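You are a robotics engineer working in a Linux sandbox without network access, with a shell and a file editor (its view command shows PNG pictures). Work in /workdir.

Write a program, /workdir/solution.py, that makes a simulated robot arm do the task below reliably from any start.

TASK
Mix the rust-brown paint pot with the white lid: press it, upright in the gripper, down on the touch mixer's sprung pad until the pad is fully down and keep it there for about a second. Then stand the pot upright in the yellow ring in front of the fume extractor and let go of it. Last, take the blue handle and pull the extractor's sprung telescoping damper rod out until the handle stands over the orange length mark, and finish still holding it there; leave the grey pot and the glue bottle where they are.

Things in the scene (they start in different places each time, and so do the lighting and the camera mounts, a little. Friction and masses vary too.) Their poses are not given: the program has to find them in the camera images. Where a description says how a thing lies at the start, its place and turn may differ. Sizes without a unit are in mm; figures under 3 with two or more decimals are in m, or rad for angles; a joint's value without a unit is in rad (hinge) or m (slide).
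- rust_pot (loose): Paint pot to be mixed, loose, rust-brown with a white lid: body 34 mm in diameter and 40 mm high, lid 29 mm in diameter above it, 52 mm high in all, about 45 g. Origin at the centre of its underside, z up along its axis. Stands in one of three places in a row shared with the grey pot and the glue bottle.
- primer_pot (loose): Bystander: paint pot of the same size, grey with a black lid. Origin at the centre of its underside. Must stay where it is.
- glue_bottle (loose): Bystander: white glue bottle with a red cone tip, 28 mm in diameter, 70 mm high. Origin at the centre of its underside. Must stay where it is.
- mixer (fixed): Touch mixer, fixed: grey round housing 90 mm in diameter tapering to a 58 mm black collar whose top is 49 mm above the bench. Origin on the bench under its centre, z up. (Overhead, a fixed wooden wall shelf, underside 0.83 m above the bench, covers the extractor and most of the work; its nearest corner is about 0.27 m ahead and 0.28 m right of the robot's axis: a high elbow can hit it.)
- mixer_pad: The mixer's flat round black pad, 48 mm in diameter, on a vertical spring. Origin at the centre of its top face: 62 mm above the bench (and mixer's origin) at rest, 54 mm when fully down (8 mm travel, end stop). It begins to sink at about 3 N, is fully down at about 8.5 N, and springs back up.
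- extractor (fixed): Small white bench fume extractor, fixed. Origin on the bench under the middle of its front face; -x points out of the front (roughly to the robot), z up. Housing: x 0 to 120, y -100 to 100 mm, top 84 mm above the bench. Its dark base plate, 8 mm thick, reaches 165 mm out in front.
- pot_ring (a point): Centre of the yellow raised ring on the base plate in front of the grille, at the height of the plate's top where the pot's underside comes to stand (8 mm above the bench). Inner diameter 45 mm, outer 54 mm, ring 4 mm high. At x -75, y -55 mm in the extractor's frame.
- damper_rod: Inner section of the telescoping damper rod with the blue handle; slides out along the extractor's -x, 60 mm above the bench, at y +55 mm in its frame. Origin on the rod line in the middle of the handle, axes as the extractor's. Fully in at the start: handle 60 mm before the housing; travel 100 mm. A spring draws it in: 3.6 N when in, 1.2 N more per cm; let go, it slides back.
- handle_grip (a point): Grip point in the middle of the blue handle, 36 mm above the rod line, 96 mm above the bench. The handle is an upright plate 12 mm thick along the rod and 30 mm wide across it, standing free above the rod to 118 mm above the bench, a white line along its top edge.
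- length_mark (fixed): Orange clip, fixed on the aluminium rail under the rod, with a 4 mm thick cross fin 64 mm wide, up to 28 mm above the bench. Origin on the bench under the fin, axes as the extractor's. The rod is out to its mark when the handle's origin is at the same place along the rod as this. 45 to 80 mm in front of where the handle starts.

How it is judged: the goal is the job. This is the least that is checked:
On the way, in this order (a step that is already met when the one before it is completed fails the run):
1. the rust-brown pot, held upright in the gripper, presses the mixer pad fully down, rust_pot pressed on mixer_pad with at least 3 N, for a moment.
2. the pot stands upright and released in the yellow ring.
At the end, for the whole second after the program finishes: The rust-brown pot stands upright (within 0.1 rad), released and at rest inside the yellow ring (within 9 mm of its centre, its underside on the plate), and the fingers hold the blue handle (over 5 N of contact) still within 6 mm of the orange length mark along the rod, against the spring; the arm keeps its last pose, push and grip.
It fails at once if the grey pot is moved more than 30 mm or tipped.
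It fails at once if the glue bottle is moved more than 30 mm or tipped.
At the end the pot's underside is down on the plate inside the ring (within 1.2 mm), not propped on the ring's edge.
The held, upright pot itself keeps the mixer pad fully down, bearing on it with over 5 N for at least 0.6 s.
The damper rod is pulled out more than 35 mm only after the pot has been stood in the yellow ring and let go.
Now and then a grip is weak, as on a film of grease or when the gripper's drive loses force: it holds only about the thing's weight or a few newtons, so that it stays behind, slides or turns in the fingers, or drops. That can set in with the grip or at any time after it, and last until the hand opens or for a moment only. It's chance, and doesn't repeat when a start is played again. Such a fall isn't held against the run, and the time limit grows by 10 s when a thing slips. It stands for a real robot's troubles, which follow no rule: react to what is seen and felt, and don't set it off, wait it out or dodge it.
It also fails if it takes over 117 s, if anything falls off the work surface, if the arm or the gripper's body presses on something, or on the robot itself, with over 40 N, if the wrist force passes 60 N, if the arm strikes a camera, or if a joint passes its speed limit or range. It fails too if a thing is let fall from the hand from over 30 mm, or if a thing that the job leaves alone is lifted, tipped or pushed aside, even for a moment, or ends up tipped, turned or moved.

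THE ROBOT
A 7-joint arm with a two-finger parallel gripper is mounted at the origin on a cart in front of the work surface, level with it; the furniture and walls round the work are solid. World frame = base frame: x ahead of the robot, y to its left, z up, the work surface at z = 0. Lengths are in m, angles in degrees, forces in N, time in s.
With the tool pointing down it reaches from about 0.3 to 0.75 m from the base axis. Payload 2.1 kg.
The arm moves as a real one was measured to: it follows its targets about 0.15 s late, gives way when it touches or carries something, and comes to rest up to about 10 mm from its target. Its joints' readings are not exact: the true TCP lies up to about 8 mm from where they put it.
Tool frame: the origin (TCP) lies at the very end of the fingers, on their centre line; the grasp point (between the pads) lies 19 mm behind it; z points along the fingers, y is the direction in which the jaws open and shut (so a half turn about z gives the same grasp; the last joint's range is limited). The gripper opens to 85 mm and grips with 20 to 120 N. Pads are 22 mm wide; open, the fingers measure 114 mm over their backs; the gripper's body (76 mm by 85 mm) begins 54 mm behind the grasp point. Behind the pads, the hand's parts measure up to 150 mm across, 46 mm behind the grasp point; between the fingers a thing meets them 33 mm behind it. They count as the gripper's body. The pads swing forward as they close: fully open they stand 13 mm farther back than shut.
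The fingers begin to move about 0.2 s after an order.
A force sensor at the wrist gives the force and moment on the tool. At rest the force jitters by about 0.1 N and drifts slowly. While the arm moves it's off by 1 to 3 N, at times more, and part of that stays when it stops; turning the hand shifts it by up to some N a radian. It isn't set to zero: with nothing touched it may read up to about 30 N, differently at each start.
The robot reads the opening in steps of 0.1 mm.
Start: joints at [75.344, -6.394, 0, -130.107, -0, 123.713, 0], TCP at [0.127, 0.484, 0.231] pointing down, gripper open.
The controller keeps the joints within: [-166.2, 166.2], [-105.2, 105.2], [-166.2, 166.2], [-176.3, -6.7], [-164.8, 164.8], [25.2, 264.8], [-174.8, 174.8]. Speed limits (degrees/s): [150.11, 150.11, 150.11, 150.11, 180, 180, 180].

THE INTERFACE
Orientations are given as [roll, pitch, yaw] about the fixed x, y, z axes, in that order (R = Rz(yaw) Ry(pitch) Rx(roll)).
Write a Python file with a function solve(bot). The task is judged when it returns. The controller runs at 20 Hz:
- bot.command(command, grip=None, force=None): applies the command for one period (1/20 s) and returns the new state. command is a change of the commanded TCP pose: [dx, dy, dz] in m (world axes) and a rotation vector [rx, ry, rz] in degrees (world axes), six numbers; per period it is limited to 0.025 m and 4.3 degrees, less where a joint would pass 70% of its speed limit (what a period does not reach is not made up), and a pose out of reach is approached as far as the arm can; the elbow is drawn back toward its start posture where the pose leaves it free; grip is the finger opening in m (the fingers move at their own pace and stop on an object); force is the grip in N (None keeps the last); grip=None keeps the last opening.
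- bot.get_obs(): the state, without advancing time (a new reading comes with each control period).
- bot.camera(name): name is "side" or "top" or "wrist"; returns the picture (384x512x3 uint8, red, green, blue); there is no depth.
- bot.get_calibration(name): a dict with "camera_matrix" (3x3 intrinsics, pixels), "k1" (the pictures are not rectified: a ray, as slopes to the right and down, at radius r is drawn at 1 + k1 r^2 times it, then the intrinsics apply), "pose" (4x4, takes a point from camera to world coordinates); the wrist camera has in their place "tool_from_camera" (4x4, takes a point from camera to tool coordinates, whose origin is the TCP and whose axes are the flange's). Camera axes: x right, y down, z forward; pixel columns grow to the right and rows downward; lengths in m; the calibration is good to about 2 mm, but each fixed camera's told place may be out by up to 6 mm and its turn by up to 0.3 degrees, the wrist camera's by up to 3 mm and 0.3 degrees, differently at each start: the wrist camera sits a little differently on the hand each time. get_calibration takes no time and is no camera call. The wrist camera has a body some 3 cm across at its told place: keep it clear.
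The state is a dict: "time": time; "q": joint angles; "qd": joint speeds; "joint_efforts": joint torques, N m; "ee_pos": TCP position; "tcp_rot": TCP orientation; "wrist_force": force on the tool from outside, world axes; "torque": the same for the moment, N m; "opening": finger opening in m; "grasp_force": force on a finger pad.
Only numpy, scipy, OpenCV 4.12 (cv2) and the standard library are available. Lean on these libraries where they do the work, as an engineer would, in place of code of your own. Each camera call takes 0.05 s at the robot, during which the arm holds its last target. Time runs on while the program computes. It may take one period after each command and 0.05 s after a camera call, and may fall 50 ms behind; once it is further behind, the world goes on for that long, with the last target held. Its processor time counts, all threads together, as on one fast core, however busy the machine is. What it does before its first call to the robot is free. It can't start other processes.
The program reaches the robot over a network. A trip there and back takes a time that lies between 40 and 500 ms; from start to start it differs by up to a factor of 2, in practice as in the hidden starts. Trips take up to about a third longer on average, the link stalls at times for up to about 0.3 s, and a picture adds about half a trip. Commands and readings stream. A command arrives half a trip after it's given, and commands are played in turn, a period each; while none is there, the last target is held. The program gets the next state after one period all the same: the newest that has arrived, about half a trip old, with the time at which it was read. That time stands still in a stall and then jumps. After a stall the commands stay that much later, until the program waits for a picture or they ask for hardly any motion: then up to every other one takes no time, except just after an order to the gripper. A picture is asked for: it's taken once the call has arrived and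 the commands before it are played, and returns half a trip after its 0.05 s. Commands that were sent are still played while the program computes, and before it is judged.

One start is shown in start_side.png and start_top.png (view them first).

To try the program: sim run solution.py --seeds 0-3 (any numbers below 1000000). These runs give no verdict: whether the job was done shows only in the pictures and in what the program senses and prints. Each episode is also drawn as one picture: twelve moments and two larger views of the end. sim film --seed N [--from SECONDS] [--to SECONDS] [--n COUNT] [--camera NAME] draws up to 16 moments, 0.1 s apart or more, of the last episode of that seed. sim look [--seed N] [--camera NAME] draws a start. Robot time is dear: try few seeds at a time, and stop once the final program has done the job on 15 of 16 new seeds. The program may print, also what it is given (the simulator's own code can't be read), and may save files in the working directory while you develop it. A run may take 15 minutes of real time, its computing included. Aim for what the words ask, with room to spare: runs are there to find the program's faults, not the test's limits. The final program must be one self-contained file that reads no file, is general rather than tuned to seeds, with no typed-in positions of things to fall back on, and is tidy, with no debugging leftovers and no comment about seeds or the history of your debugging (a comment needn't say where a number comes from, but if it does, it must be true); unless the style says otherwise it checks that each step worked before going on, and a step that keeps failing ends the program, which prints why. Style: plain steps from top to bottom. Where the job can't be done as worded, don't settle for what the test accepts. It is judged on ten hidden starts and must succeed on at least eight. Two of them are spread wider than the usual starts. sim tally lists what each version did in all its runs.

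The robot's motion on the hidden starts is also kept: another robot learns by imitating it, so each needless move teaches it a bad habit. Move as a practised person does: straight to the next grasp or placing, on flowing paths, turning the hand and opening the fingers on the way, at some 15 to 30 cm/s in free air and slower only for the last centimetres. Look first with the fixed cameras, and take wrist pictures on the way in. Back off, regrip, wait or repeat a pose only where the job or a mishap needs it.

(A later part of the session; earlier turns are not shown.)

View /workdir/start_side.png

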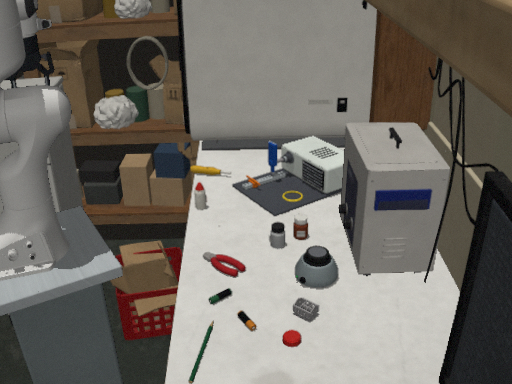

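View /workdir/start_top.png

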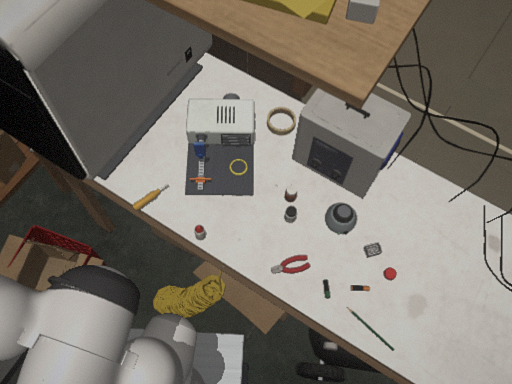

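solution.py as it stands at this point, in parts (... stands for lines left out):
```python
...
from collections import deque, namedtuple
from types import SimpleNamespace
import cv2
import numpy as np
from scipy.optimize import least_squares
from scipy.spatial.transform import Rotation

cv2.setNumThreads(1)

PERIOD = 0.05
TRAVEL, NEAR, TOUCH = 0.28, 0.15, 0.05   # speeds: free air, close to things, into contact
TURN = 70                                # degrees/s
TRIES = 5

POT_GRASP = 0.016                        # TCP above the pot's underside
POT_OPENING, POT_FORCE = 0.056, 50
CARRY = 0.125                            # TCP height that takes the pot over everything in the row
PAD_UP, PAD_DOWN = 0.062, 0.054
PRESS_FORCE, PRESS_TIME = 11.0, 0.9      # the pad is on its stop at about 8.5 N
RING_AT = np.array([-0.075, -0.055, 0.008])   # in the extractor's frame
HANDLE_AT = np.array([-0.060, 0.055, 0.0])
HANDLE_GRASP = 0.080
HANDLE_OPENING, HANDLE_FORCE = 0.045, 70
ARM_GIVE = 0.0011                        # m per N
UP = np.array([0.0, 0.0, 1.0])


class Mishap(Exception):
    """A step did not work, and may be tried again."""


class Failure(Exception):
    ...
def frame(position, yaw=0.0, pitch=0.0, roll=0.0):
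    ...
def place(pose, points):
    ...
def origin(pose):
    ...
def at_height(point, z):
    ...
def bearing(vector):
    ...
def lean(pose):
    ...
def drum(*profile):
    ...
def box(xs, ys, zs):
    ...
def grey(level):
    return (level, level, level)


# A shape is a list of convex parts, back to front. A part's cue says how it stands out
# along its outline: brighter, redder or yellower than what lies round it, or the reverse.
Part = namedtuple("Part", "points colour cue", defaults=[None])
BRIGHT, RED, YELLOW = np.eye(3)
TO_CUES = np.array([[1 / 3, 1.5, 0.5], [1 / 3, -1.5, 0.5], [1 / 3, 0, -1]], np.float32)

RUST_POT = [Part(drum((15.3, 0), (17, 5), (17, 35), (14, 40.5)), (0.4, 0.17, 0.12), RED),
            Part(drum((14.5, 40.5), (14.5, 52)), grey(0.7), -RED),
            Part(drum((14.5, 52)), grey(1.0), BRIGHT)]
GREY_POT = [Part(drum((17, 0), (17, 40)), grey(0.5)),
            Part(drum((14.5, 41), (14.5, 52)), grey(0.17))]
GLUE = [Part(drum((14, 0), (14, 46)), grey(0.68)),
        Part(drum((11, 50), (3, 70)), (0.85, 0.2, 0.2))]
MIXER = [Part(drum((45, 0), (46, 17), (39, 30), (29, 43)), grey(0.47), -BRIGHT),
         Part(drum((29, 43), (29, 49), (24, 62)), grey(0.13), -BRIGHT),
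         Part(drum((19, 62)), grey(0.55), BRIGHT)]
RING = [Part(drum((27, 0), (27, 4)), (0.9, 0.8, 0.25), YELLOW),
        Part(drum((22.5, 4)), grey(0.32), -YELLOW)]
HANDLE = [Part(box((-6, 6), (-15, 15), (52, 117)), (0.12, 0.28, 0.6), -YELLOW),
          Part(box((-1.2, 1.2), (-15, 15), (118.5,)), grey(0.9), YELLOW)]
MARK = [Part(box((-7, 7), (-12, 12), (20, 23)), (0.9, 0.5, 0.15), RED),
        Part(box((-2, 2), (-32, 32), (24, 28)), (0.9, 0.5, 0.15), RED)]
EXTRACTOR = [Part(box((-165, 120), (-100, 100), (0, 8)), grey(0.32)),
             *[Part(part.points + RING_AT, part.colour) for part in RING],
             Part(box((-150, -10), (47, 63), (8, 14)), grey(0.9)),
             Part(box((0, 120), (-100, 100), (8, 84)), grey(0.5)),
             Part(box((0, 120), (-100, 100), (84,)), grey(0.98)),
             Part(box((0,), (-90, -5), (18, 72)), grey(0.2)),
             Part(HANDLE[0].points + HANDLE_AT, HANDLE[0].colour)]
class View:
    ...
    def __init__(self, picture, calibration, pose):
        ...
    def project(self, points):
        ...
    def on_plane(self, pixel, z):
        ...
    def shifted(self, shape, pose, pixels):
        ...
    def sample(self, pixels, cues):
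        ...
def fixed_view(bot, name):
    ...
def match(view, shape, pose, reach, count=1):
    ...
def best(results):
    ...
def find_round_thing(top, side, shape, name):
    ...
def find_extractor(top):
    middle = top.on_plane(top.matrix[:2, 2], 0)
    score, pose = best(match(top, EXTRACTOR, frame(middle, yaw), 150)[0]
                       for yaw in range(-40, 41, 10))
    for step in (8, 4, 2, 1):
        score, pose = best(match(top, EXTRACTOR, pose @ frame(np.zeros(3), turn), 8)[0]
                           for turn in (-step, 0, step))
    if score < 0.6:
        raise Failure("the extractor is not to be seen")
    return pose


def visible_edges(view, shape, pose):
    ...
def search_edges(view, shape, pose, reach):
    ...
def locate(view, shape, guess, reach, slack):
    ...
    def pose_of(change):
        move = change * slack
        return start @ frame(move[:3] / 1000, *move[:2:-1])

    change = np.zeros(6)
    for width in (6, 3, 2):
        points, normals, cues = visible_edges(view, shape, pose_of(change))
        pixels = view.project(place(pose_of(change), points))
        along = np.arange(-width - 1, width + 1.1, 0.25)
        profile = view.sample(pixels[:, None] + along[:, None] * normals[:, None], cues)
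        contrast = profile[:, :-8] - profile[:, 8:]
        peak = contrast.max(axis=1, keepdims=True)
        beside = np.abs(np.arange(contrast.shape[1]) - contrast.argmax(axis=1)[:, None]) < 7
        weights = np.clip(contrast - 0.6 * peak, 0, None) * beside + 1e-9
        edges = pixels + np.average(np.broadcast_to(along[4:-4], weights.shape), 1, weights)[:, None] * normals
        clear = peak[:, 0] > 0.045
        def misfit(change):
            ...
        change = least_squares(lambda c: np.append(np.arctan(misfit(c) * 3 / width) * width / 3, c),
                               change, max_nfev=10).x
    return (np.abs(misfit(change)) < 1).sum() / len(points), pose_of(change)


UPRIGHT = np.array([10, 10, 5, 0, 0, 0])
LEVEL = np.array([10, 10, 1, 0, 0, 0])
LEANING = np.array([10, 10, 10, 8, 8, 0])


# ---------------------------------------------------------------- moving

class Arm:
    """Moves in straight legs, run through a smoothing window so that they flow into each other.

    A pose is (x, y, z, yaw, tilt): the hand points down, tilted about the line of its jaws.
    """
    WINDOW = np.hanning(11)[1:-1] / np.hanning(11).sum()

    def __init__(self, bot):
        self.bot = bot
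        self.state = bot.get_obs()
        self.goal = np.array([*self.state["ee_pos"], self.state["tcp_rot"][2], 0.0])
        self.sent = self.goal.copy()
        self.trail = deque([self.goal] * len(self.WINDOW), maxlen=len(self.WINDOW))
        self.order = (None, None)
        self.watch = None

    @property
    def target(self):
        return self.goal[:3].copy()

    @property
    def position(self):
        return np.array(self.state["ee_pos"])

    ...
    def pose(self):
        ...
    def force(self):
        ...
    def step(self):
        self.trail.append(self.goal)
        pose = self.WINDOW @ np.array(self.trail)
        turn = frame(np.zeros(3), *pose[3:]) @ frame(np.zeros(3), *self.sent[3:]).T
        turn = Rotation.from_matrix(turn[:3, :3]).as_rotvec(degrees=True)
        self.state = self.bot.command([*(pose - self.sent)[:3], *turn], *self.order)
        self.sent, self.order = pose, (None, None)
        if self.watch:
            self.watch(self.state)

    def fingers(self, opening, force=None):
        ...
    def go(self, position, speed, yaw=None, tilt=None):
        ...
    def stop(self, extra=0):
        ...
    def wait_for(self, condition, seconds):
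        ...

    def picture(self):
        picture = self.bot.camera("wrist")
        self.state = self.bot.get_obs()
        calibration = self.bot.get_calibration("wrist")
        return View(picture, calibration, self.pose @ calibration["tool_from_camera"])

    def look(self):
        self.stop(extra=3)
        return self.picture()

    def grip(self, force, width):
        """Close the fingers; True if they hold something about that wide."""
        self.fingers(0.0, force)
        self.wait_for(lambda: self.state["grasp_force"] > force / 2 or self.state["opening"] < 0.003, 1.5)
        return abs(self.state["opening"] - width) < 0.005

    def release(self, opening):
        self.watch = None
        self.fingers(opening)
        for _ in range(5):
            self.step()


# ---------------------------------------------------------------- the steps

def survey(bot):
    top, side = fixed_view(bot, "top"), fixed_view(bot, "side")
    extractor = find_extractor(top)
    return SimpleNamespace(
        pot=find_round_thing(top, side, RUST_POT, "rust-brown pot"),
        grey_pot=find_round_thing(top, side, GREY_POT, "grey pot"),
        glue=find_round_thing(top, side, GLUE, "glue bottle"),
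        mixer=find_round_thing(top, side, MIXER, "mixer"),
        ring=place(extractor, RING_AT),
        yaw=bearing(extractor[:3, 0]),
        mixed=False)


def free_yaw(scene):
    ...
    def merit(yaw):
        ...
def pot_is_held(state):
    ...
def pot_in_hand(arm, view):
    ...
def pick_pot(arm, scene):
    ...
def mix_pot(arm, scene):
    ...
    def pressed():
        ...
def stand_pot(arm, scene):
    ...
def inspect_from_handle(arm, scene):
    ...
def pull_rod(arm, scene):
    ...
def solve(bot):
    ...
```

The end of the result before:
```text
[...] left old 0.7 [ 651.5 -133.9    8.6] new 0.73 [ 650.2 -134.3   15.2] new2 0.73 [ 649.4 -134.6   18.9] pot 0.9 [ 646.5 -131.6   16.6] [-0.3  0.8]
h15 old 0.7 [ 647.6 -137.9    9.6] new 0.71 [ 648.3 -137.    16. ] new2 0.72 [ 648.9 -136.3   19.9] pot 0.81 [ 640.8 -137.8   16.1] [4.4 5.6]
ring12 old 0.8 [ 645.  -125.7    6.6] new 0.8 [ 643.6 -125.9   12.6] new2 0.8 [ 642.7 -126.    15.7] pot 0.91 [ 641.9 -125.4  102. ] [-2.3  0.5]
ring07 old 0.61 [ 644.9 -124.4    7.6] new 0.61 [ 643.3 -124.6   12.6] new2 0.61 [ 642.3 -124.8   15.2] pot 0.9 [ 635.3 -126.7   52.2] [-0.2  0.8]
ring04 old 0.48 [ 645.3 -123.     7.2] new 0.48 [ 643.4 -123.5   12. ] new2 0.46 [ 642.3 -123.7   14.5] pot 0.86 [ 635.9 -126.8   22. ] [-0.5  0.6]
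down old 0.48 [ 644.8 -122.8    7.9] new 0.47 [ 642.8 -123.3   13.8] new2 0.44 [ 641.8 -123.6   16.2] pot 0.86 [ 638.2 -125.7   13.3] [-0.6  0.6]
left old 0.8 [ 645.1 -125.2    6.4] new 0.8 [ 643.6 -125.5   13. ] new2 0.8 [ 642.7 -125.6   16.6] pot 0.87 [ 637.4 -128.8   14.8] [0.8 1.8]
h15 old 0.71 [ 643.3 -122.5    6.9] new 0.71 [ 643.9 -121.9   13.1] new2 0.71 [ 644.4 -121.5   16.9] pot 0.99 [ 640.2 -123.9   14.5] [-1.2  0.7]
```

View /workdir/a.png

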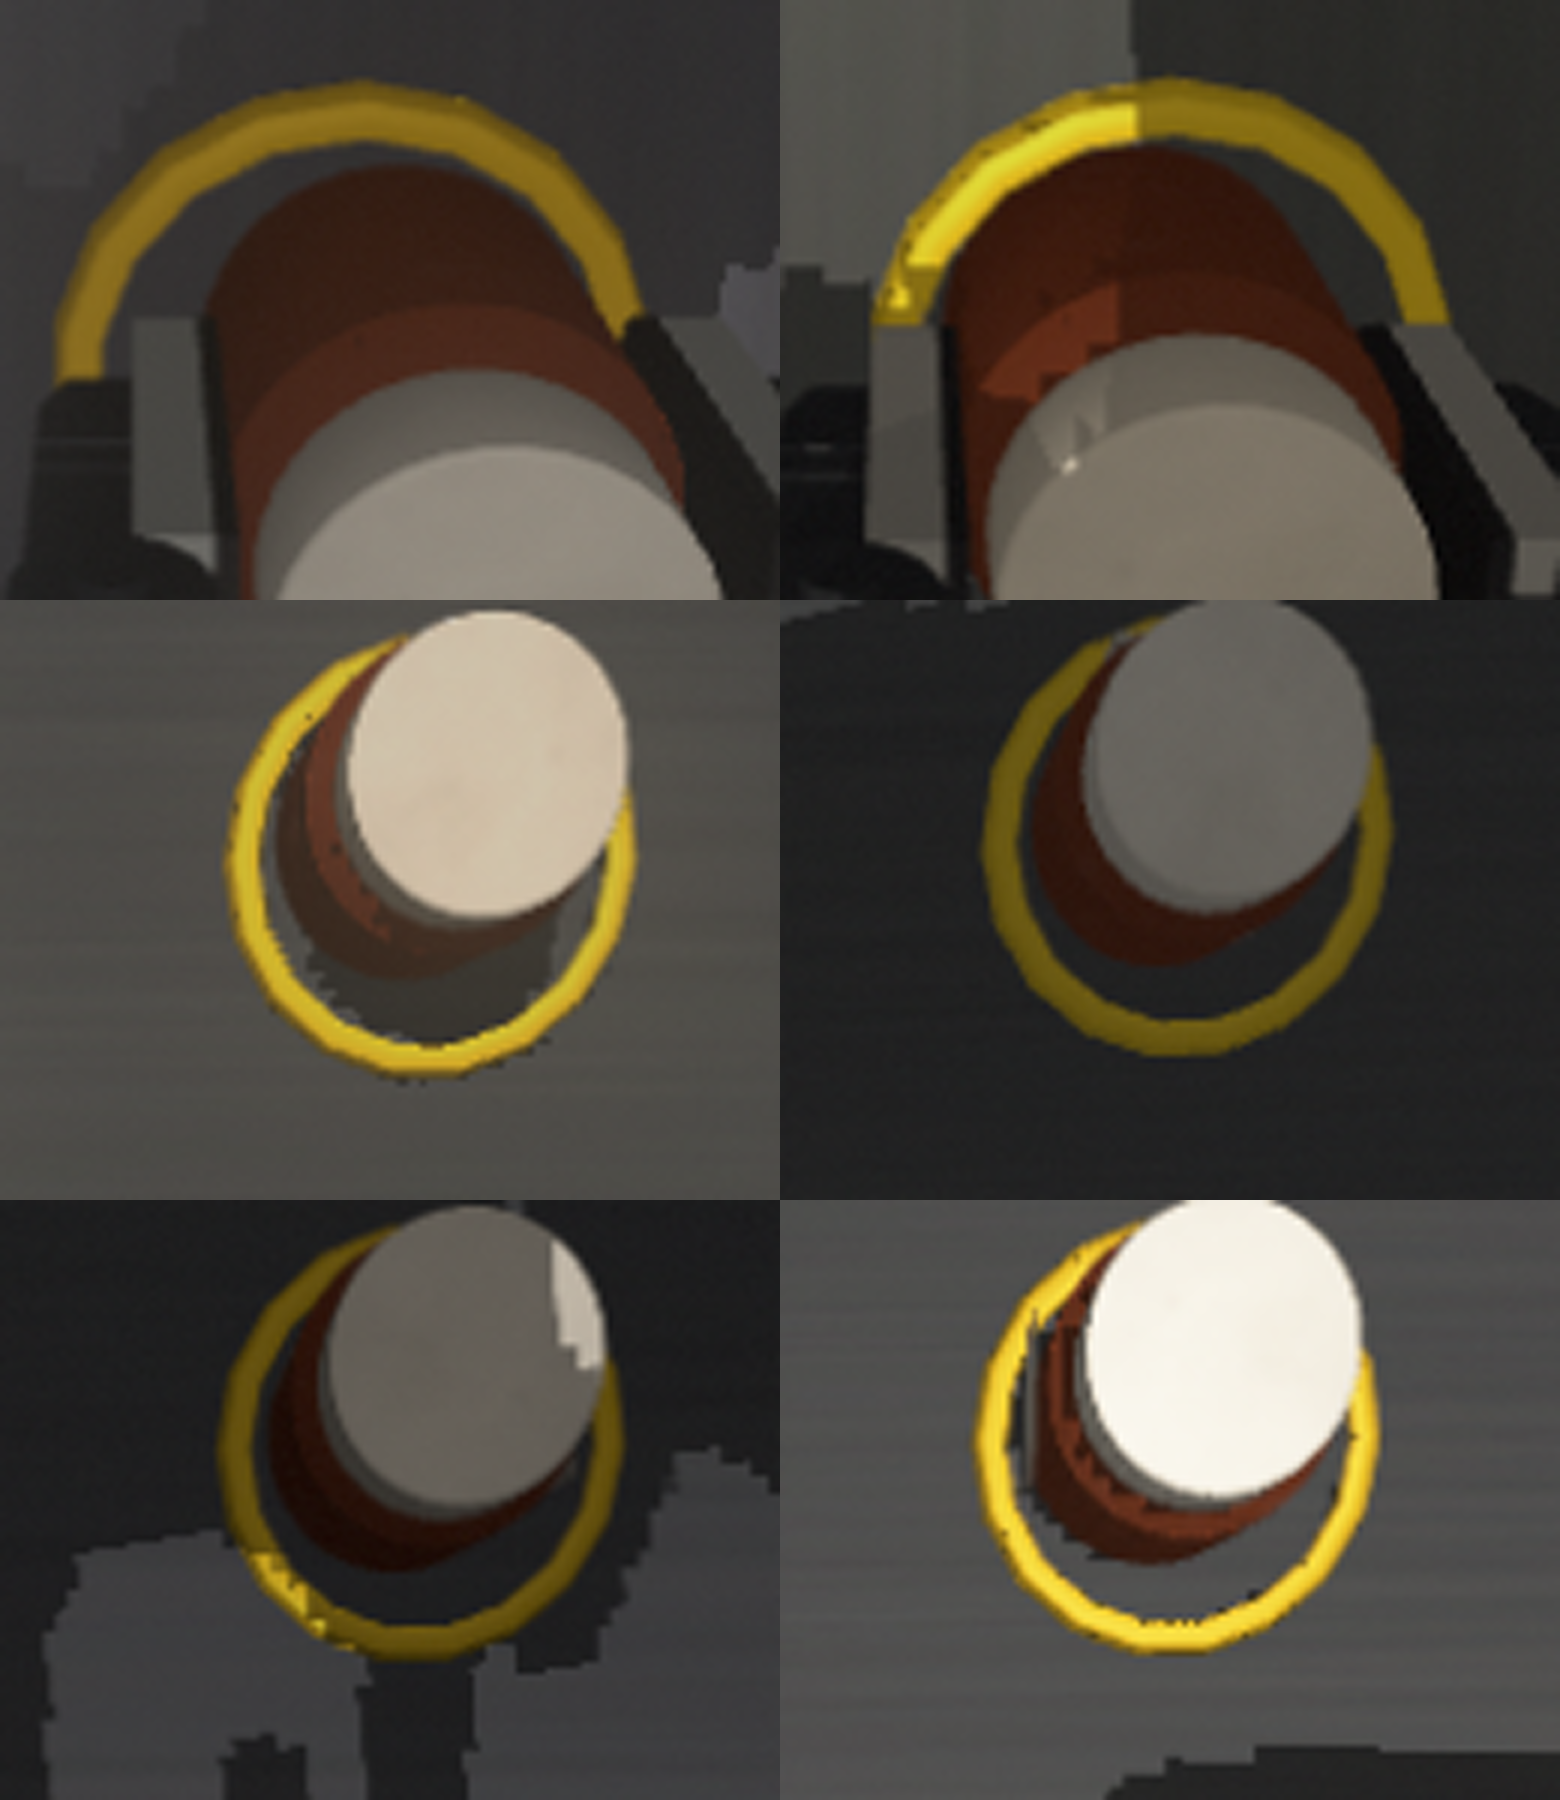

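```bash
cd /workdir; cat > edit.py <<'E'
s=open('solution.py').read()
s=s.replace('''RING = [Part(drum((27, 0), (27, 4)), (0.9, 0.8, 0.25), YELLOW),
        Part(drum((22.5, 4)), grey(0.32), -YELLOW)]''','''RING = [Part(drum((26.6, 2.2)), (0.9, 0.8, 0.25), YELLOW),
        Part(drum((22.2, 2.2)), grey(0.32), -YELLOW)]''')
s=s.replace("(0.4, 0.17, 0.12), RED),","(0.4, 0.17, 0.12), RED - 0.3 * YELLOW),")
s=s.replace('''TRAVEL, NEAR, TOUCH = 0.28, 0.15, 0.05   # speeds: free air, close to things, into contact''','''TRAVEL, NEAR, SLOW, TOUCH = 0.28, 0.16, 0.08, 0.035   # m/s, from free air to making contact''')
s=s.replace("POT_OPENING, POT_FORCE = 0.056, 50","POT_WIDTH, POT_OPENING, POT_FORCE = 0.033, 0.056, 50")
s=s.replace("HANDLE_OPENING, HANDLE_FORCE = 0.045, 70","HANDLE_WIDTH, HANDLE_OPENING, HANDLE_FORCE = 0.012, 0.045, 70")
s=s.replace("UP = np.array([0.0, 0.0, 1.0])","ZERO, UP = np.zeros(3), np.array([0.0, 0.0, 1.0])").replace("frame(np.zeros(3),","frame(ZERO,")
s=s.replace('''        edges = pixels + np.average(np.broadcast_to(along[4:-4], weights.shape), 1, weights)[:, None] * normals
''','''        edges = pixels + (weights @ along[4:-4] / weights.sum(axis=1))[:, None] * normals
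''')
s=s.replace('''LEANING = np.array([10, 10, 10, 8, 8, 0])
''','''LEANING = np.array([10, 10, 10, 8, 8, 0])
LYING = np.array([2, 10, 10, 15, 0, 0])


def rust_pixels(view):
    _, red, yellow = cv2.split(cv2.blur(view.cues, (3, 3)))
    return ((red > 0.08) & (yellow > 0.38 * red) & (yellow < 0.75 * red)).astype(np.uint8)


def rust_spots(view, earlier=None):
    """Pixels at the middle of pot-sized rust-brown patches, but for those in an earlier view."""
    mask = rust_pixels(view)
    if earlier:
        mask[cv2.dilate(rust_pixels(earlier), np.ones((3, 3))) > 0] = 0
    _, _, stats, middles = cv2.connectedComponentsWithStats(mask)
    spots = []
    for area, middle in zip(stats[1:, cv2.CC_STAT_AREA], middles[1:]):
        point = view.on_plane(middle, 0.02)
        area = area * (np.linalg.norm(point - origin(view.pose)) / view.matrix[0, 0]) ** 2
        if 1e-4 < area < 30e-4 and 0.28 < np.linalg.norm(point[:2]) < 0.78:
            spots.append((area, middle))
    return [middle for _, middle in sorted(spots, key=lambda spot: -spot[0])[:3]]
''')
s=s.replace('''    def look(self):
        self.stop(extra=3)
        return self.picture()
''','''    def look(self):
        self.stop(extra=3)
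        return self.picture()

    def arrive(self, position, yaw=None):
        """Come down on a position from above, so that the arm sags as it will further down."""
        aside = at_height(self.target - position, 0)
        aside *= 0.03 / max(np.linalg.norm(aside), 0.03)
        self.go(position + aside + 0.04 * UP, TRAVEL, yaw)
        self.go(position + 0.02 * UP, NEAR)
        self.go(position, SLOW)

    def rise(self, height):
        if self.target[2] < height:
            self.go(at_height(self.target, height), NEAR)

    def lower_to_touch(self, touching):
        """Lower the target to where contact is expected, and on until it is felt."""
        unloaded = self.force[2]
        self.go(touching + 0.015 * UP, SLOW)
        self.go(touching, TOUCH)
        for _ in range(4):
            self.go(self.target - 0.005 * UP, TOUCH)
            if self.wait_for(lambda: self.force[2] - unloaded > 2.5, 1.0):
                return True
        return False
''')
s=s.replace('''        return abs(self.state["opening"] - width) < 0.005''','''        return abs(self.state["opening"] - width) < 0.004 and self.state["grasp_force"] > force / 2''')
s=s.replace('''        self.fingers(opening)
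        for _ in range(5):
            self.step()
''','''        self.fingers(opening)
        self.stop()
''')
s=s[:s.index("# ---------------------------------------------------------------- the steps")]+'''# ---------------------------------------------------------------- the job

def survey(bot):
    """The layout as the fixed cameras see it; the steps refine it as they go."""
    views = {name: fixed_view(bot, name) for name in ("top", "side")}
    top, side = views.values()
    return SimpleNamespace(
        views=views,
        pot=find_round_thing(top, side, RUST_POT, "rust-brown pot"),
        grey_pot=find_round_thing(top, side, GREY_POT, "grey pot"),
        glue=find_round_thing(top, side, GLUE, "glue bottle"),
        mixer=find_round_thing(top, side, MIXER, "mixer"),
        extractor=find_extractor(top),
        aligned=False, mixed=False)


def align(scene, shift):
    """Move the whole layout by what the wrist camera and the top camera disagree."""
    scene.grey_pot, scene.glue, scene.mixer = (p + shift for p in (scene.grey_pot, scene.glue, scene.mixer))
    scene.extractor = frame(shift) @ scene.extractor
    scene.aligned = True


def finger_room(scene, spot, yaw):
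    """The gap between the open fingers at a spot and the nearest thing as high as they are."""
    things = [(scene.grey_pot, 0.017), (scene.glue, 0.014), (scene.mixer, 0.045),
              (place(scene.extractor, HANDLE_AT), 0.016),
              *[(place(scene.extractor, np.array([0.02, y, 0])), 0.02) for y in np.linspace(-0.08, 0.08, 9)]]
    from_world = np.linalg.inv(frame(spot, yaw))
    return min(np.linalg.norm(np.maximum(np.abs(place(from_world, centre)[:2]) - [0.016, 0.045], 0)) - radius
               for centre, radius in things)


def pot_is_held(state):
    if state["opening"] < 0.024:
        raise Mishap("the pot slipped out of the fingers")


def pot_in_hand(arm, view):
    """The held pot's pose, and how far its underside stands out beyond the fingers."""
    score, pot = best(locate(view, RUST_POT, arm.pose @ frame((POT_GRASP + slide) * UP, roll=180), 24, LEANING)
                      for slide in (0, -0.012, 0.014))
    print("  held", round(score, 2), place(np.linalg.inv(arm.pose), origin(pot)) * 1000, round(lean(pot), 1))  #DBG
    if score < 0.3:
        raise Mishap("the pot is not to be seen in the fingers")
    return pot, place(np.linalg.inv(arm.pose), origin(pot))[2]


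def pick_pot(arm, scene):
    usual = bearing(scene.pot) - 10
    yaw = max(usual + np.arange(-90, 91, 5),
              key=lambda yaw: min(finger_room(scene, scene.pot, yaw), 0.04) - 0.0001 * abs(yaw - usual))
    arm.fingers(POT_OPENING)
    arm.arrive(scene.pot + 0.09 * UP, yaw)
    score, pot = locate(arm.look(), RUST_POT, frame(scene.pot), 40, UPRIGHT)
    print("  pot", round(score, 2), (origin(pot) - scene.pot) * 1000, round(yaw), round(finger_room(scene, scene.pot, yaw), 3))  #DBG
    if score < 0.4:
        raise Mishap("the pot is not standing where it was expected")
    if not scene.aligned:
        align(scene, origin(pot) - scene.pot)
    scene.pot = origin(pot)

    grasp = arm.target + scene.pot + POT_GRASP * UP - arm.position
    arm.go(grasp + 0.05 * UP, NEAR)
    arm.go(grasp + 0.02 * UP, NEAR)
    arm.go(grasp, SLOW)
    arm.stop()
    if not arm.grip(POT_FORCE, POT_WIDTH):
        raise Mishap("the fingers did not get a firm hold of the pot")
    print("  grasp", (arm.position - scene.pot) * 1000, arm.state["opening"])  #DBG
    arm.watch = pot_is_held


def mix_pot(arm, scene):
    arm.rise(CARRY)
    arm.arrive(scene.mixer + (PAD_UP + POT_GRASP + 0.028) * UP, bearing(scene.mixer))
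    view = arm.look()
    unloaded = arm.force[2]
    pot, standing_out = pot_in_hand(arm, view)
    score, mixer = locate(view, MIXER, frame(scene.mixer), 24, UPRIGHT)
    print("  mixer", round(score, 2), (origin(mixer) - scene.mixer) * 1000)  #DBG
    if score < 0.2:
        raise Failure("the mixer is not to be seen under the pot")
    scene.mixer = origin(mixer)
    scene.pot = scene.mixer + PAD_UP * UP
    touching = arm.target + scene.pot - origin(pot)
    if lean(pot) > 5 or abs(standing_out - POT_GRASP) > 0.009:
        arm.lower_to_touch(touching)
        raise Mishap("the pot shifted in the fingers")

    on_stop = arm.position[2] + scene.mixer[2] + PAD_DOWN - pot[2, 3]
    arm.go(touching + 0.008 * UP, SLOW)
    arm.go(touching - (PAD_UP - PAD_DOWN + 0.015) * UP, SLOW * 2 / 3)

    def pressed():
        return arm.force[2] - unloaded > PRESS_FORCE

    def sliding():
        return arm.position[2] < on_stop - 0.007

    for _ in range(3):
        if arm.wait_for(lambda: pressed() or sliding(), 1.0):
            break
        arm.go(arm.target - 0.004 * UP, TOUCH)
    since, began = arm.state["time"], pressed()
    pot, standing_out = pot_in_hand(arm, arm.picture())
    eased = arm.wait_for(lambda: not pressed(), since + PRESS_TIME - arm.state["time"])
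    print("  press", (arm.position[2] - on_stop) * 1000, (origin(pot) - scene.mixer) * 1000, arm.force[2] - unloaded)  #DBG
    if eased or not began or standing_out < 0.006 or lean(pot) > 5:
        arm.go(at_height(arm.target, arm.position[2] + scene.pot[2] - pot[2, 3]), TOUCH)
        arm.stop(extra=4)
        raise Mishap("the pot did not keep the pad down")
    scene.mixed = True


def stand_pot(arm, scene):
    ring = scene.extractor @ frame(RING_AT)
    arm.rise(CARRY)
    arm.go(at_height(arm.target + 0.8 * (origin(ring) - arm.target), CARRY), TRAVEL, bearing(ring[:, 0]))
    arm.arrive(origin(ring) + 0.06 * UP, bearing(ring[:, 0]) + 15)
    view = arm.look()
    score, seen = locate(view, RING, ring, 30, UPRIGHT)
    print("  ring", round(score, 2), (origin(seen) - origin(ring)) * 1000)  #DBG
    if score < 0.2:
        raise Failure("the yellow ring is not to be seen under the pot")
    scene.extractor = seen @ frame(-RING_AT)
    scene.pot = origin(seen)
    scene.sag = arm.position - arm.target
    pot, _ = pot_in_hand(arm, view)
    standing = arm.position + scene.pot - origin(pot)
    touching = standing - scene.sag
    for _ in range(3):
        if not arm.lower_to_touch(touching):
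            raise Mishap("the pot did not meet the plate")
        miss = at_height(standing - arm.position, 0)
        print("  stand", (arm.position - standing) * 1000)  #DBG
        if np.linalg.norm(miss) < 0.005:
            break
        touching += miss
        arm.go(arm.target + 0.02 * UP, SLOW)
        arm.stop(extra=10)
    arm.release(POT_OPENING)


def check_pot_from_handle(arm, scene):
    """Go over the handle; one picture from there shows the pot, the handle and the mark."""
    ring, handle = scene.extractor @ frame(RING_AT), scene.extractor @ frame(HANDLE_AT)
    yaw = bearing(ring[:, 0])
    arm.rise(0.10)
    arm.fingers(HANDLE_OPENING)
    arm.go(at_height(0.6 * origin(ring) + 0.4 * origin(handle), handle[2, 3] + 0.15), TRAVEL, yaw + 45)
    arm.go(origin(handle) + 0.145 * UP, TRAVEL, yaw + 90)
    view = arm.look()
    ring_score, ring = locate(view, RING, ring, 24, UPRIGHT)
    pot_score, pot = locate(view, RUST_POT, ring, 16, LEANING * [1, 1, 0.1, 1, 1, 1])
    off_centre = np.linalg.norm((origin(pot) - origin(ring))[:2])
    print("  check", round(ring_score, 2), round(pot_score, 2), (origin(ring) - scene.pot) * 1000, (origin(pot) - origin(ring)) * 1000, round(lean(pot), 1))  #DBG
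    if min(ring_score, pot_score) < 0.4 or off_centre > 0.007 or lean(pot) > (4 if off_centre > 0.0045 else 10):
        raise Mishap("the pot is not standing flat inside the ring")

    handle_score, scene.handle = locate(view, HANDLE, ring @ frame(HANDLE_AT - RING_AT), 24, LEVEL)
    mark_score, scene.mark = locate(view, MARK, scene.handle @ frame([-0.0625, 0, 0]), 44, LEVEL)
    print("  handle", round(handle_score, 2), round(mark_score, 2), (origin(scene.handle) - place(ring, HANDLE_AT - RING_AT)) * 1000, place(np.linalg.inv(scene.handle), origin(scene.mark)) * 1000)  #DBG
    if min(handle_score, mark_score) < 0.25:
        raise Failure("the handle and the length mark are not both to be seen")


def handle_is_held(state):
    if abs(state["opening"] - HANDLE_WIDTH) > 0.004 or state["grasp_force"] < 15:
        raise Mishap("the grip on the handle gave way")


def pull_rod(arm, scene):
    grasp = origin(scene.handle) + HANDLE_GRASP * UP - scene.sag
    if arm.target[2] > grasp[2] + 0.02:
        arm.go(grasp + 0.04 * UP, NEAR)
        arm.go(grasp + 0.015 * UP, NEAR)
        arm.go(grasp, SLOW)
        arm.stop()
    if not arm.grip(HANDLE_FORCE, HANDLE_WIDTH):
        raise Mishap("the fingers did not get a firm hold of the handle")
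    arm.watch = handle_is_held
    print("  hgrasp", (arm.position - grasp - scene.sag) * 1000)  #DBG

    outward = -scene.handle[:3, 0]
    length = (origin(scene.mark) - origin(scene.handle)) @ outward
    spring = 3.6 + 120 * length
    start = arm.position
    end = at_height(start + (length + ARM_GIVE * spring + 0.003) * outward, arm.target[2])
    arm.go(end - 0.015 * outward, NEAR)
    arm.go(end, SLOW)
    for _ in range(TRIES):
        view = arm.look()
        handle_is_held(arm.state)
        handle_score, handle = locate(view, HANDLE, frame(arm.position - start) @ scene.handle, 20, LEVEL)
        mark_score, mark = locate(view, MARK, scene.mark, 16, LEVEL)
        gap = (origin(mark) - origin(handle)) @ outward
        print("  gap", round(handle_score, 2), round(mark_score, 2), round(gap * 1000, 1), round((length - (arm.position - start) @ outward) * 1000, 1))  #DBG
        if handle_score < 0.2 or mark_score < 0.1:
            raise Mishap("the handle is not to be seen over the mark")
        if abs(gap) < 0.0025:
            return
        arm.go(arm.target + 1.15 * gap * outward, TOUCH)
    raise Mishap("the handle does not come to rest over the mark")


# ---------------------------------------------------------------- after a mishap

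def let_rod_back(arm, scene):
    """Bring the open fingers back round the handle, or over it if they have lost it."""
    arm.watch = None
    grasp = origin(scene.handle) + HANDLE_GRASP * UP - scene.sag
    if arm.state["opening"] > HANDLE_WIDTH - 0.004:
        arm.go(grasp, SLOW)
        arm.stop()
        arm.release(HANDLE_OPENING)
        arm.stop()
    else:
        arm.rise(grasp[2] + 0.06)
        arm.fingers(HANDLE_OPENING)
        arm.go(grasp + 0.06 * UP, NEAR)


def support_under(scene, view, pixel):
    """The point of the pad, the base plate or the bench under a pot seen at a pixel."""
    on_pad = view.on_plane(pixel, scene.mixer[2] + PAD_UP + 0.02) - 0.02 * UP
    if np.linalg.norm((on_pad - scene.mixer)[:2]) < 0.03:
        return on_pad
    bench = scene.extractor[2, 3]
    point = view.on_plane(pixel, bench + 0.02)
    x, y, _ = place(np.linalg.inv(scene.extractor), point)
    return at_height(point, bench + RING_AT[2] * (-0.165 < x < 0 and abs(y) < 0.1))


def spot_pot(scene, view):
    """The loose pot's pose in a wrist picture, standing or lying; None if it is not there."""
    fits = [(0, None)]
    for pixel in rust_spots(view):
        spot = support_under(scene, view, pixel)
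        fits.append(locate(view, RUST_POT, frame(spot), 20, UPRIGHT))
        for heading in range(0, 360, 30):
            lying = frame(spot + 0.017 * UP, heading, pitch=90) @ frame(-0.02 * UP)
            fits.append(locate(view, RUST_POT[:2], lying, 10, LYING))
    score, pot = best(fits)
    print("  spot", [round(f[0], 2) for f in fits], pot is not None and (origin(pot) * 1000, round(lean(pot))))  #DBG
    return pot if score > 0.45 else None


def search_pot(arm, scene):
    """Look under the hand, and then wherever a fixed camera sees something new and rust-brown."""
    pot = spot_pot(scene, arm.look())
    for name, earlier in scene.views.items():
        if pot is not None:
            break
        view = fixed_view(arm.bot, name)
        for pixel in rust_spots(view, earlier):
            spot = support_under(scene, view, pixel)
            arm.go(at_height(spot, SEARCH_HEIGHT), TRAVEL, bearing(spot))
            pot = spot_pot(scene, arm.look())
            if pot is not None:
                break
    if pot is None:
        raise Failure("the pot is lost")
    return pot


def right_pot(arm, scene, pot):
    """Take a fallen pot from above, swing the hand outward and stand the pot on the mixer's pad."""
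    middle = place(pot, 0.024 * UP)
    yaw = bearing(middle) + np.clip((bearing(pot[:, 2]) - bearing(middle) + 180) % 360 - 180, -168, 168)
    if finger_room(scene, middle, yaw) < 0:
        raise Failure("the fallen pot lies too close to something else to be taken")
    arm.arrive(middle + 0.075 * UP, yaw)
    score, pot = locate(arm.look(), RUST_POT[:2], pot, 40, LYING)
    print("  lying", round(score, 2), (place(pot, 0.024 * UP) - middle) * 1000, round(yaw), round(bearing(pot[:, 2])))  #DBG
    if score < 0.4:
        raise Mishap("the fallen pot has rolled on")
    grasp = arm.target + place(pot, 0.024 * UP) - 0.009 * UP - arm.position
    arm.go(grasp + 0.04 * UP, NEAR)
    arm.go(grasp, SLOW)
    arm.stop(extra=4)
    if not arm.grip(POT_FORCE, POT_WIDTH):
        raise Mishap("the fingers did not get a firm hold of the fallen pot")
    arm.watch = pot_is_held

    def room_behind(yaw):
        hand = place(frame(scene.mixer, yaw), np.linspace([-0.06, 0, 0], [-0.3, 0, 0], 13))
        return min(np.linalg.norm(hand - thing, axis=1).min() for thing in (scene.grey_pot, scene.glue))

    yaw = max(bearing(scene.mixer) + np.array([0, 10, 20, 30, -10, -20]), key=lambda y: min(room_behind(y), 0.11))
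    scene.pot = scene.mixer + PAD_UP * UP
    # The pot rests on the outer edge of its underside and rocks upright when let go.
    swung = frame(scene.pot, yaw) @ frame([0.017, 0, 0], pitch=90 - SWING)
    touching = place(swung, np.array([-0.008, 0, 0.024]))
    arm.rise(CARRY)
    arm.go(touching + 0.07 * UP, TRAVEL, yaw)
    arm.go(touching + 0.07 * UP, TRAVEL, tilt=-SWING)
    arm.go(touching + 0.03 * UP, SLOW)
    arm.stop(extra=12)
    if not arm.lower_to_touch(arm.target + touching - arm.position):
        print("The pot did not meet the pad.")
    print("  swung", (arm.position - touching) * 1000, arm.state["q"])  #DBG
    arm.release(POT_OPENING)
    arm.stop()
    arm.go(arm.target + 0.08 * UP, NEAR)
    arm.go(scene.pot + 0.12 * UP, NEAR, tilt=0)


def recover_pot(arm, scene):
    """Let go, find the pot, and leave it standing where it can be taken again."""
    arm.release(POT_OPENING)
    arm.rise(SEARCH_HEIGHT)
    if arm.goal[4]:
        arm.go(arm.target, NEAR, tilt=0)
    pot = search_pot(arm, scene)
    if lean(pot) < 45:
        scene.pot = origin(pot)
    else:
        right_pot(arm, scene, pot)


def keep_trying(what, step, recover):
    for attempt in range(TRIES):
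        try:
            if attempt:
                recover()
            return step()
        except Mishap as mishap:
            print(f"Mishap: {mishap}.")
    raise Failure(f"could not {what} in {TRIES} tries")


def mix_and_stand_pot(arm, scene):
    pick_pot(arm, scene)
    if not scene.mixed:
        mix_pot(arm, scene)
    stand_pot(arm, scene)
    check_pot_from_handle(arm, scene)


def solve(bot):
    try:
        scene = survey(bot)
        arm = Arm(bot)
        keep_trying("mix the pot and stand it in the ring",
                    lambda: mix_and_stand_pot(arm, scene), lambda: recover_pot(arm, scene))
        keep_trying("hold the rod at its mark", lambda: pull_rod(arm, scene), lambda: let_rod_back(arm, scene))
        print("Done: the pot is mixed and in the ring, and the handle is held over the mark.")
    except Failure as failure:
        print(f"Stopped: {failure}.")
'''
s=s.replace("CARRY = 0.125                            # TCP height that takes the pot over everything in the row","CARRY = 0.115                            # TCP height that takes the pot over everything in the row\nSEARCH_HEIGHT = 0.18\nSWING = 74                               # tilt of the hand that stands a fallen pot up")
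open('solution.py','w').write(s)
E
python3 edit.py; cp solution.py work.py; cat work.py wrap.txt > devrun.py; sim run devrun.py --seeds 4-8
```

```text
seed 4: ran (88.41 s, 5.08 s of it while the program computed)
  peaks (forces smoothed over 0.04 s; joint_speed as a share of its limit): {'wrist_N': 23.84, 'joint_speed': 0.35}
  printed:
      pot 0.61 [ 9.9 -4.3  1. ] -34 0.022
      grasp [ 0.3  1.2 16.7] 0.032984
      held 0.73 [-1.3  0.7 16. ] 1.5
      mixer 0.58 [ 3.1 -1.2 -0.5]
      held 0.72 [-1.4  0.7 15.8] 1.2
      press 2.0937940106905972 [-2.8  2.  56.3] 22.71091608976385
      ring 0.53 [4.2 4.6 1.6]
      held 0.85 [-1.5  0.6 15.4] 0.2
      stand [-1.8 -1.7  1.7]
      check 0.74 0.92 [ 0.4 -2.   0.7] [-1.3 -5.5  0.4] 5.0
    Mishap: the pot is not standing flat inside the ring.
      spot [0, np.float64(0.24), np.float64(0.15), np.float64(0.13), np.float64(0.18), np.float64(0.21), np.float64(0.2), np.float64(0.13), np.float64(0.18), np.float64(0.16), np.float64(0.09), np.float64(0.19), np.float64(0.15), np.float64(0.18), np.float64(0.92), np.float64(0.2), np.float64(0.2), np.float64(0.22), np.float64(0.19), np.float64(0.18), np.float64(0.25), np.float64(0.21), np.float64(0.27), np.float64(0.21), np.float64(0.26), np.float64(0.18), np.float64(0.29), np.float64(0.24), np.float64(0.15), np.float64(0.1), np.float64(0.17), np.float64(0.17), np.float64(0.09), np.float64(0.29), np.float64(0.34), np.float64(0.13), np.float64(0.15), np.float64(0.14), np.float64(0.09), np.float64(0.18)] (array([607.1, -52.9,  13.4]), 0)
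      pot 1.0 [ 0.7  0.5 -1.4] -15 0.053
      grasp [-1.6  1.  17.5] 0.032452
      ring 0.61 [-1.3  0.   0.3]
      held 0.82 [ 1.1  0.5 17.3] 0.2
      stand [-2.1  0.6  1.5]
      check 0.75 0.92 [ 1.4 -1.3  0.2] [-4.1 -2.5  0.6] 4.8
    Mishap: the pot is not standing flat inside the ring.
      spot [0, np.float64(0.19), np.float64(0.24), np.float64(0.16), np.float64(0.17), np.float64(0.19), np.float64(0.16), np.float64(0.11), np.float64(0.16), np.float64(0.12), np.float64(0.16), np.float64(0.19), np.float64(0.15), np.float64(0.15), np.float64(0.91), np.float64(0.22), np.float64(0.27), np.float64(0.26), np.float64(0.23), np.float64(0.15), np.float64(0.22), np.float64(0.24), np.float64(0.18), np.float64(0.25), np.float64(0.23), np.float64(0.22), np.float64(0.24), np.float64(0.17), np.float64(0.22), np.float64(0.09), np.float64(0.18), np.float64(0.18), np.float64(0.15), np.float64(0.3), np.float64(0.34), np.float64(0.09), np.float64(0.11), np.float64(0.04), np.float64(0.08), np.float64(0.21)] (array([604.4, -50.3,  13.6]), 0)
      pot 1.0 [ 0.7  0.8 -1.8] -15 0.051
      grasp [-1.9  1.1 17.3] 0.032452
      ring 0.62 [ 0.6 -0.1  0.3]
      held 0.84 [ 1.2  0.6 17. ] 0.1
      stand [-3.1  0.6  0.8]
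      check 0.77 0.93 [ 0.8 -1.2  0.1] [-4.  -2.6  0.4] 4.9
    Mishap: the pot is not standing flat inside the ring.
      spot [0, np.float64(0.27), np.float64(0.21), np.float64(0.14), np.float64(0.19), np.float64(0.2), np.float64(0.19), np.float64(0.15), np.float64(0.17), np.float64(0.15), np.float64(0.14), np.float64(0.18), np.float64(0.13), np.float64(0.18), np.float64(0.9), np.float64(0.27), np.float64(0.3), np.float64(0.28), np.float64(0.24), np.float64(0.24), np.float64(0.24), np.float64(0.24), np.float64(0.2), np.float64(0.27), np.float64(0.2), np.float64(0.23), np.float64(0.21), np.float64(0.21), np.float64(0.16), np.float64(0.08), np.float64(0.18), np.float64(0.17), np.float64(0.12), np.float64(0.29), np.float64(0.34), np.float64(0.14), np.float64(0.15), np.float64(0.13), np.float64(0.06), np.float64(0.14)] (array([604.5, -50.4,  13.6]), 0)
      pot 1.0 [ 0.6  0.8 -1.8] -15 0.051
      grasp [-1.8  1.  17.1] 0.032984
      ring 0.6 [-0.  0.  0.]
      held 0.82 [ 1.1  0.5 16.9] 0.2
      stand [-2.3  0.5  1.3]
      check 0.77 0.9 [ 1.  -1.3  0.3] [-3.7 -2.7  0.4] 4.9
    Mishap: the pot is not standing flat inside the ring.
      spot [0, np.float64(0.24), np.float64(0.18), np.float64(0.27), np.float64(0.21), np.float64(0.12), np.float64(0.18), np.float64(0.15), np.float64(0.23), np.float64(0.14), np.float64(0.21), np.float64(0.19), np.float64(0.17), np.float64(0.15), np.float64(0.85), np.float64(0.23), np.float64(0.28), np.float64(0.27), np.float64(0.23), np.float64(0.25), np.float64(0.2), np.float64(0.27), np.float64(0.25), np.float64(0.27), np.float64(0.27), np.float64(0.25), np.float64(0.17), np.float64(0.2), np.float64(0.19), np.float64(0.06), np.float64(0.16), np.float64(0.17), np.float64(0.18), np.float64(0.31), np.float64(0.37), np.float64(0.14), np.float64(0.13), np.float64(0.15), np.float64(0.09), np.float64(0.15)] (array([604.8, -50.6,  13.4]), 0)
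      pot 1.0 [ 0.5  0.9 -1.6] -15 0.052
      grasp [-1.8  1.1 17.9] 0.032452
      ring 0.61 [-0.4  0.  -0.3]
      held 0.81 [ 1.8  0.6 17.2] 0.2
      stand [-2.2  0.6  1.6]
      check 0.76 0.94 [ 1.4 -1.4  0.3] [-3.8 -2.5  0.5] 4.8
    Mishap: the pot is not standing flat inside the ring.
    Stopped: could not mix the pot and stand it in the ring in 5 tries.
    key 355966 end 84.8 drift [ 0.5 -2.5 -0.6] 0
seed 5: ran (26.83 s, 0.96 s of it while the program computed)
  peaks (forces smoothed over 0.04 s; joint_speed as a share of its limit): {'wrist_N': 21.43, 'joint_speed': 0.34}
  printed:
      pot 0.79 [ 6.  -4.6 -0.2] -52 0.053
      grasp [ 1.2  1.  17.9] 0.032585
      held 0.71 [-1.8 -0.2 13.8] 1.3
      mixer 0.66 [-0.6  0.4  2.6]
      held 0.71 [-2.1 -0.2 13.9] 0.7
      press 2.1544706113710843 [-4.   5.2 56.1] 18.8102693865239
      ring 0.54 [1.7 4.5 4.1]
      held 0.81 [-2.1 -0.  13.2] 0.2
      stand [-2.2 -2.5  1.8]
      check 0.73 0.85 [-0.3 -3.9  1. ] [ 2.1 -2.6  0.9] 1.3
      handle 0.62 0.52 [-1.7  2.2 -0.5] [-77.8  -1.8  -0. ]
      hgrasp [-0.1 -3.5  0.5]
      gap 0.29 0.35 1.5 1.7
    Done: the pot is mixed and in the ring, and the handle is held over the mark.
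    key 611775 end 23.7 drift [0. 0. 0.] 70
seed 6: ran (28.68 s, 0.84 s of it while the program computed)
  peaks (forces smoothed over 0.04 s; joint_speed as a share of its limit): {'wrist_N': 22.11, 'joint_speed': 0.32}
  printed:
      pot 0.83 [ 3.9 -1.8  4.2] -38 0.045
      grasp [-1.3  2.3 17.6] 0.032452
      held 0.73 [ 0.5 -0.1 14. ] 0.8
      mixer 0.64 [-1.2 -2.2  1. ]
      held 0.74 [ 0.4 -0.1 14. ] 0.8
      press 2.265024951216263 [-2.6  2.1 56.3] 21.14072906099806
      ring 0.63 [ 0.2 -0.5  4.2]
      held 0.85 [ 0.3  0.1 13.5] 0.6
      stand [-1.5 -1.9  0.4]
      check 0.74 0.97 [-0.7 -1.8 -0.1] [ 1.3 -2.3  1.1] 1.1
      handle 0.6 0.71 [-0.6  2.5 -0.3] [-44.3  -1.9  -0.1]
      hgrasp [ 0.2 -1.7 -0.3]
      gap 0.34 0.3 2.3 1.6
    Done: the pot is mixed and in the ring, and the handle is held over the mark.
    key 533974 end 25.2 drift [-0.  0.  0.] 69
seed 7: ran (30.15 s, 0.9 s of it while the program computed)
  peaks (forces smoothed over 0.04 s; joint_speed as a share of its limit): {'wrist_N': 22.44, 'joint_speed': 0.33}
  printed:
      pot 0.68 [ 4.3 -5.9  1.6] -27 0.066
      grasp [ 0.7  1.3 17.9] 0.032452
      held 0.71 [-2.3  1.4 13.6] 1.3
      mixer 0.64 [-2.2 -2.4  3. ]
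      held 0.71 [-2.5  1.4 13.8] 0.6
      press 2.293369613161886 [-3.4  4.4 56.1] 21.53816410400089
      ring 0.61 [-3.1  0.7  5.6]
      held 0.8 [-2.4  1.5 13.5] 0.5
      stand [-2.  -2.4  0.5]
      check 0.73 0.96 [ 0.4 -0.6 -0.2] [ 1.7 -2.4  0.9] 1.0
      handle 0.66 0.62 [-0.2  1.7 -0.5] [-68.6  -0.8  -0.1]
      hgrasp [-1.9 -2.7 -0.5]
      gap 0.4 0.3 1.6 1.2
    Done: the pot is mixed and in the ring, and the handle is held over the mark.
    key 364667 end 26.6 drift [ 0.2 -0.  -0. ] 68
seed 8: ran (30.57 s, 0.98 s of it while the program computed)
  peaks (forces smoothed over 0.04 s; joint_speed as a share of its limit): {'wrist_N': 22.55, 'joint_speed': 0.44}
  printed:
      pot 0.76 [ 3.9 -1.8  2.8] -103 0.039
      grasp [-0.   0.6 16.5] 0.032984
      held 0.8 [-2.9  0.6 13.7] 1.2
      mixer 0.68 [ 0.2 -1.2  1.7]
      held 0.79 [-3.1  0.7 13.7] 2.9
      press 2.9416144948070237 [-3.5  5.5 57.1] 21.160902766813603
      ring 0.57 [1.5 0.6 4.6]
      held 0.88 [-3.   0.7 13.6] 2.5
      stand [-1.7 -2.2  1. ]
      check 0.73 0.97 [-1.2 -0.  -0.2] [ 2.  -2.8  0.9] 0.8
      handle 0.56 0.66 [-2.7  1.8 -0.6] [-49.4  -2.2  -0.1]
      hgrasp [-1.  -2.5 -1.8]
      gap 0.37 0.36 -0.4 0.6
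    Done: the pot is mixed and in the ring, and the handle is held over the mark.
    key 623058 end 27.0 drift [ 0.  0. -0.] 68
seed 4 drawn, picture: /workdir/pics/film_23_4.png
seed 5 drawn, picture: /workdir/pics/film_23_5.png
seed 6 drawn, picture: /workdir/pics/film_23_6.png
seed 7 drawn, picture: /workdir/pics/film_23_7.png
seed 8 drawn, picture: /workdir/pics/film_23_8.png
5 run
```

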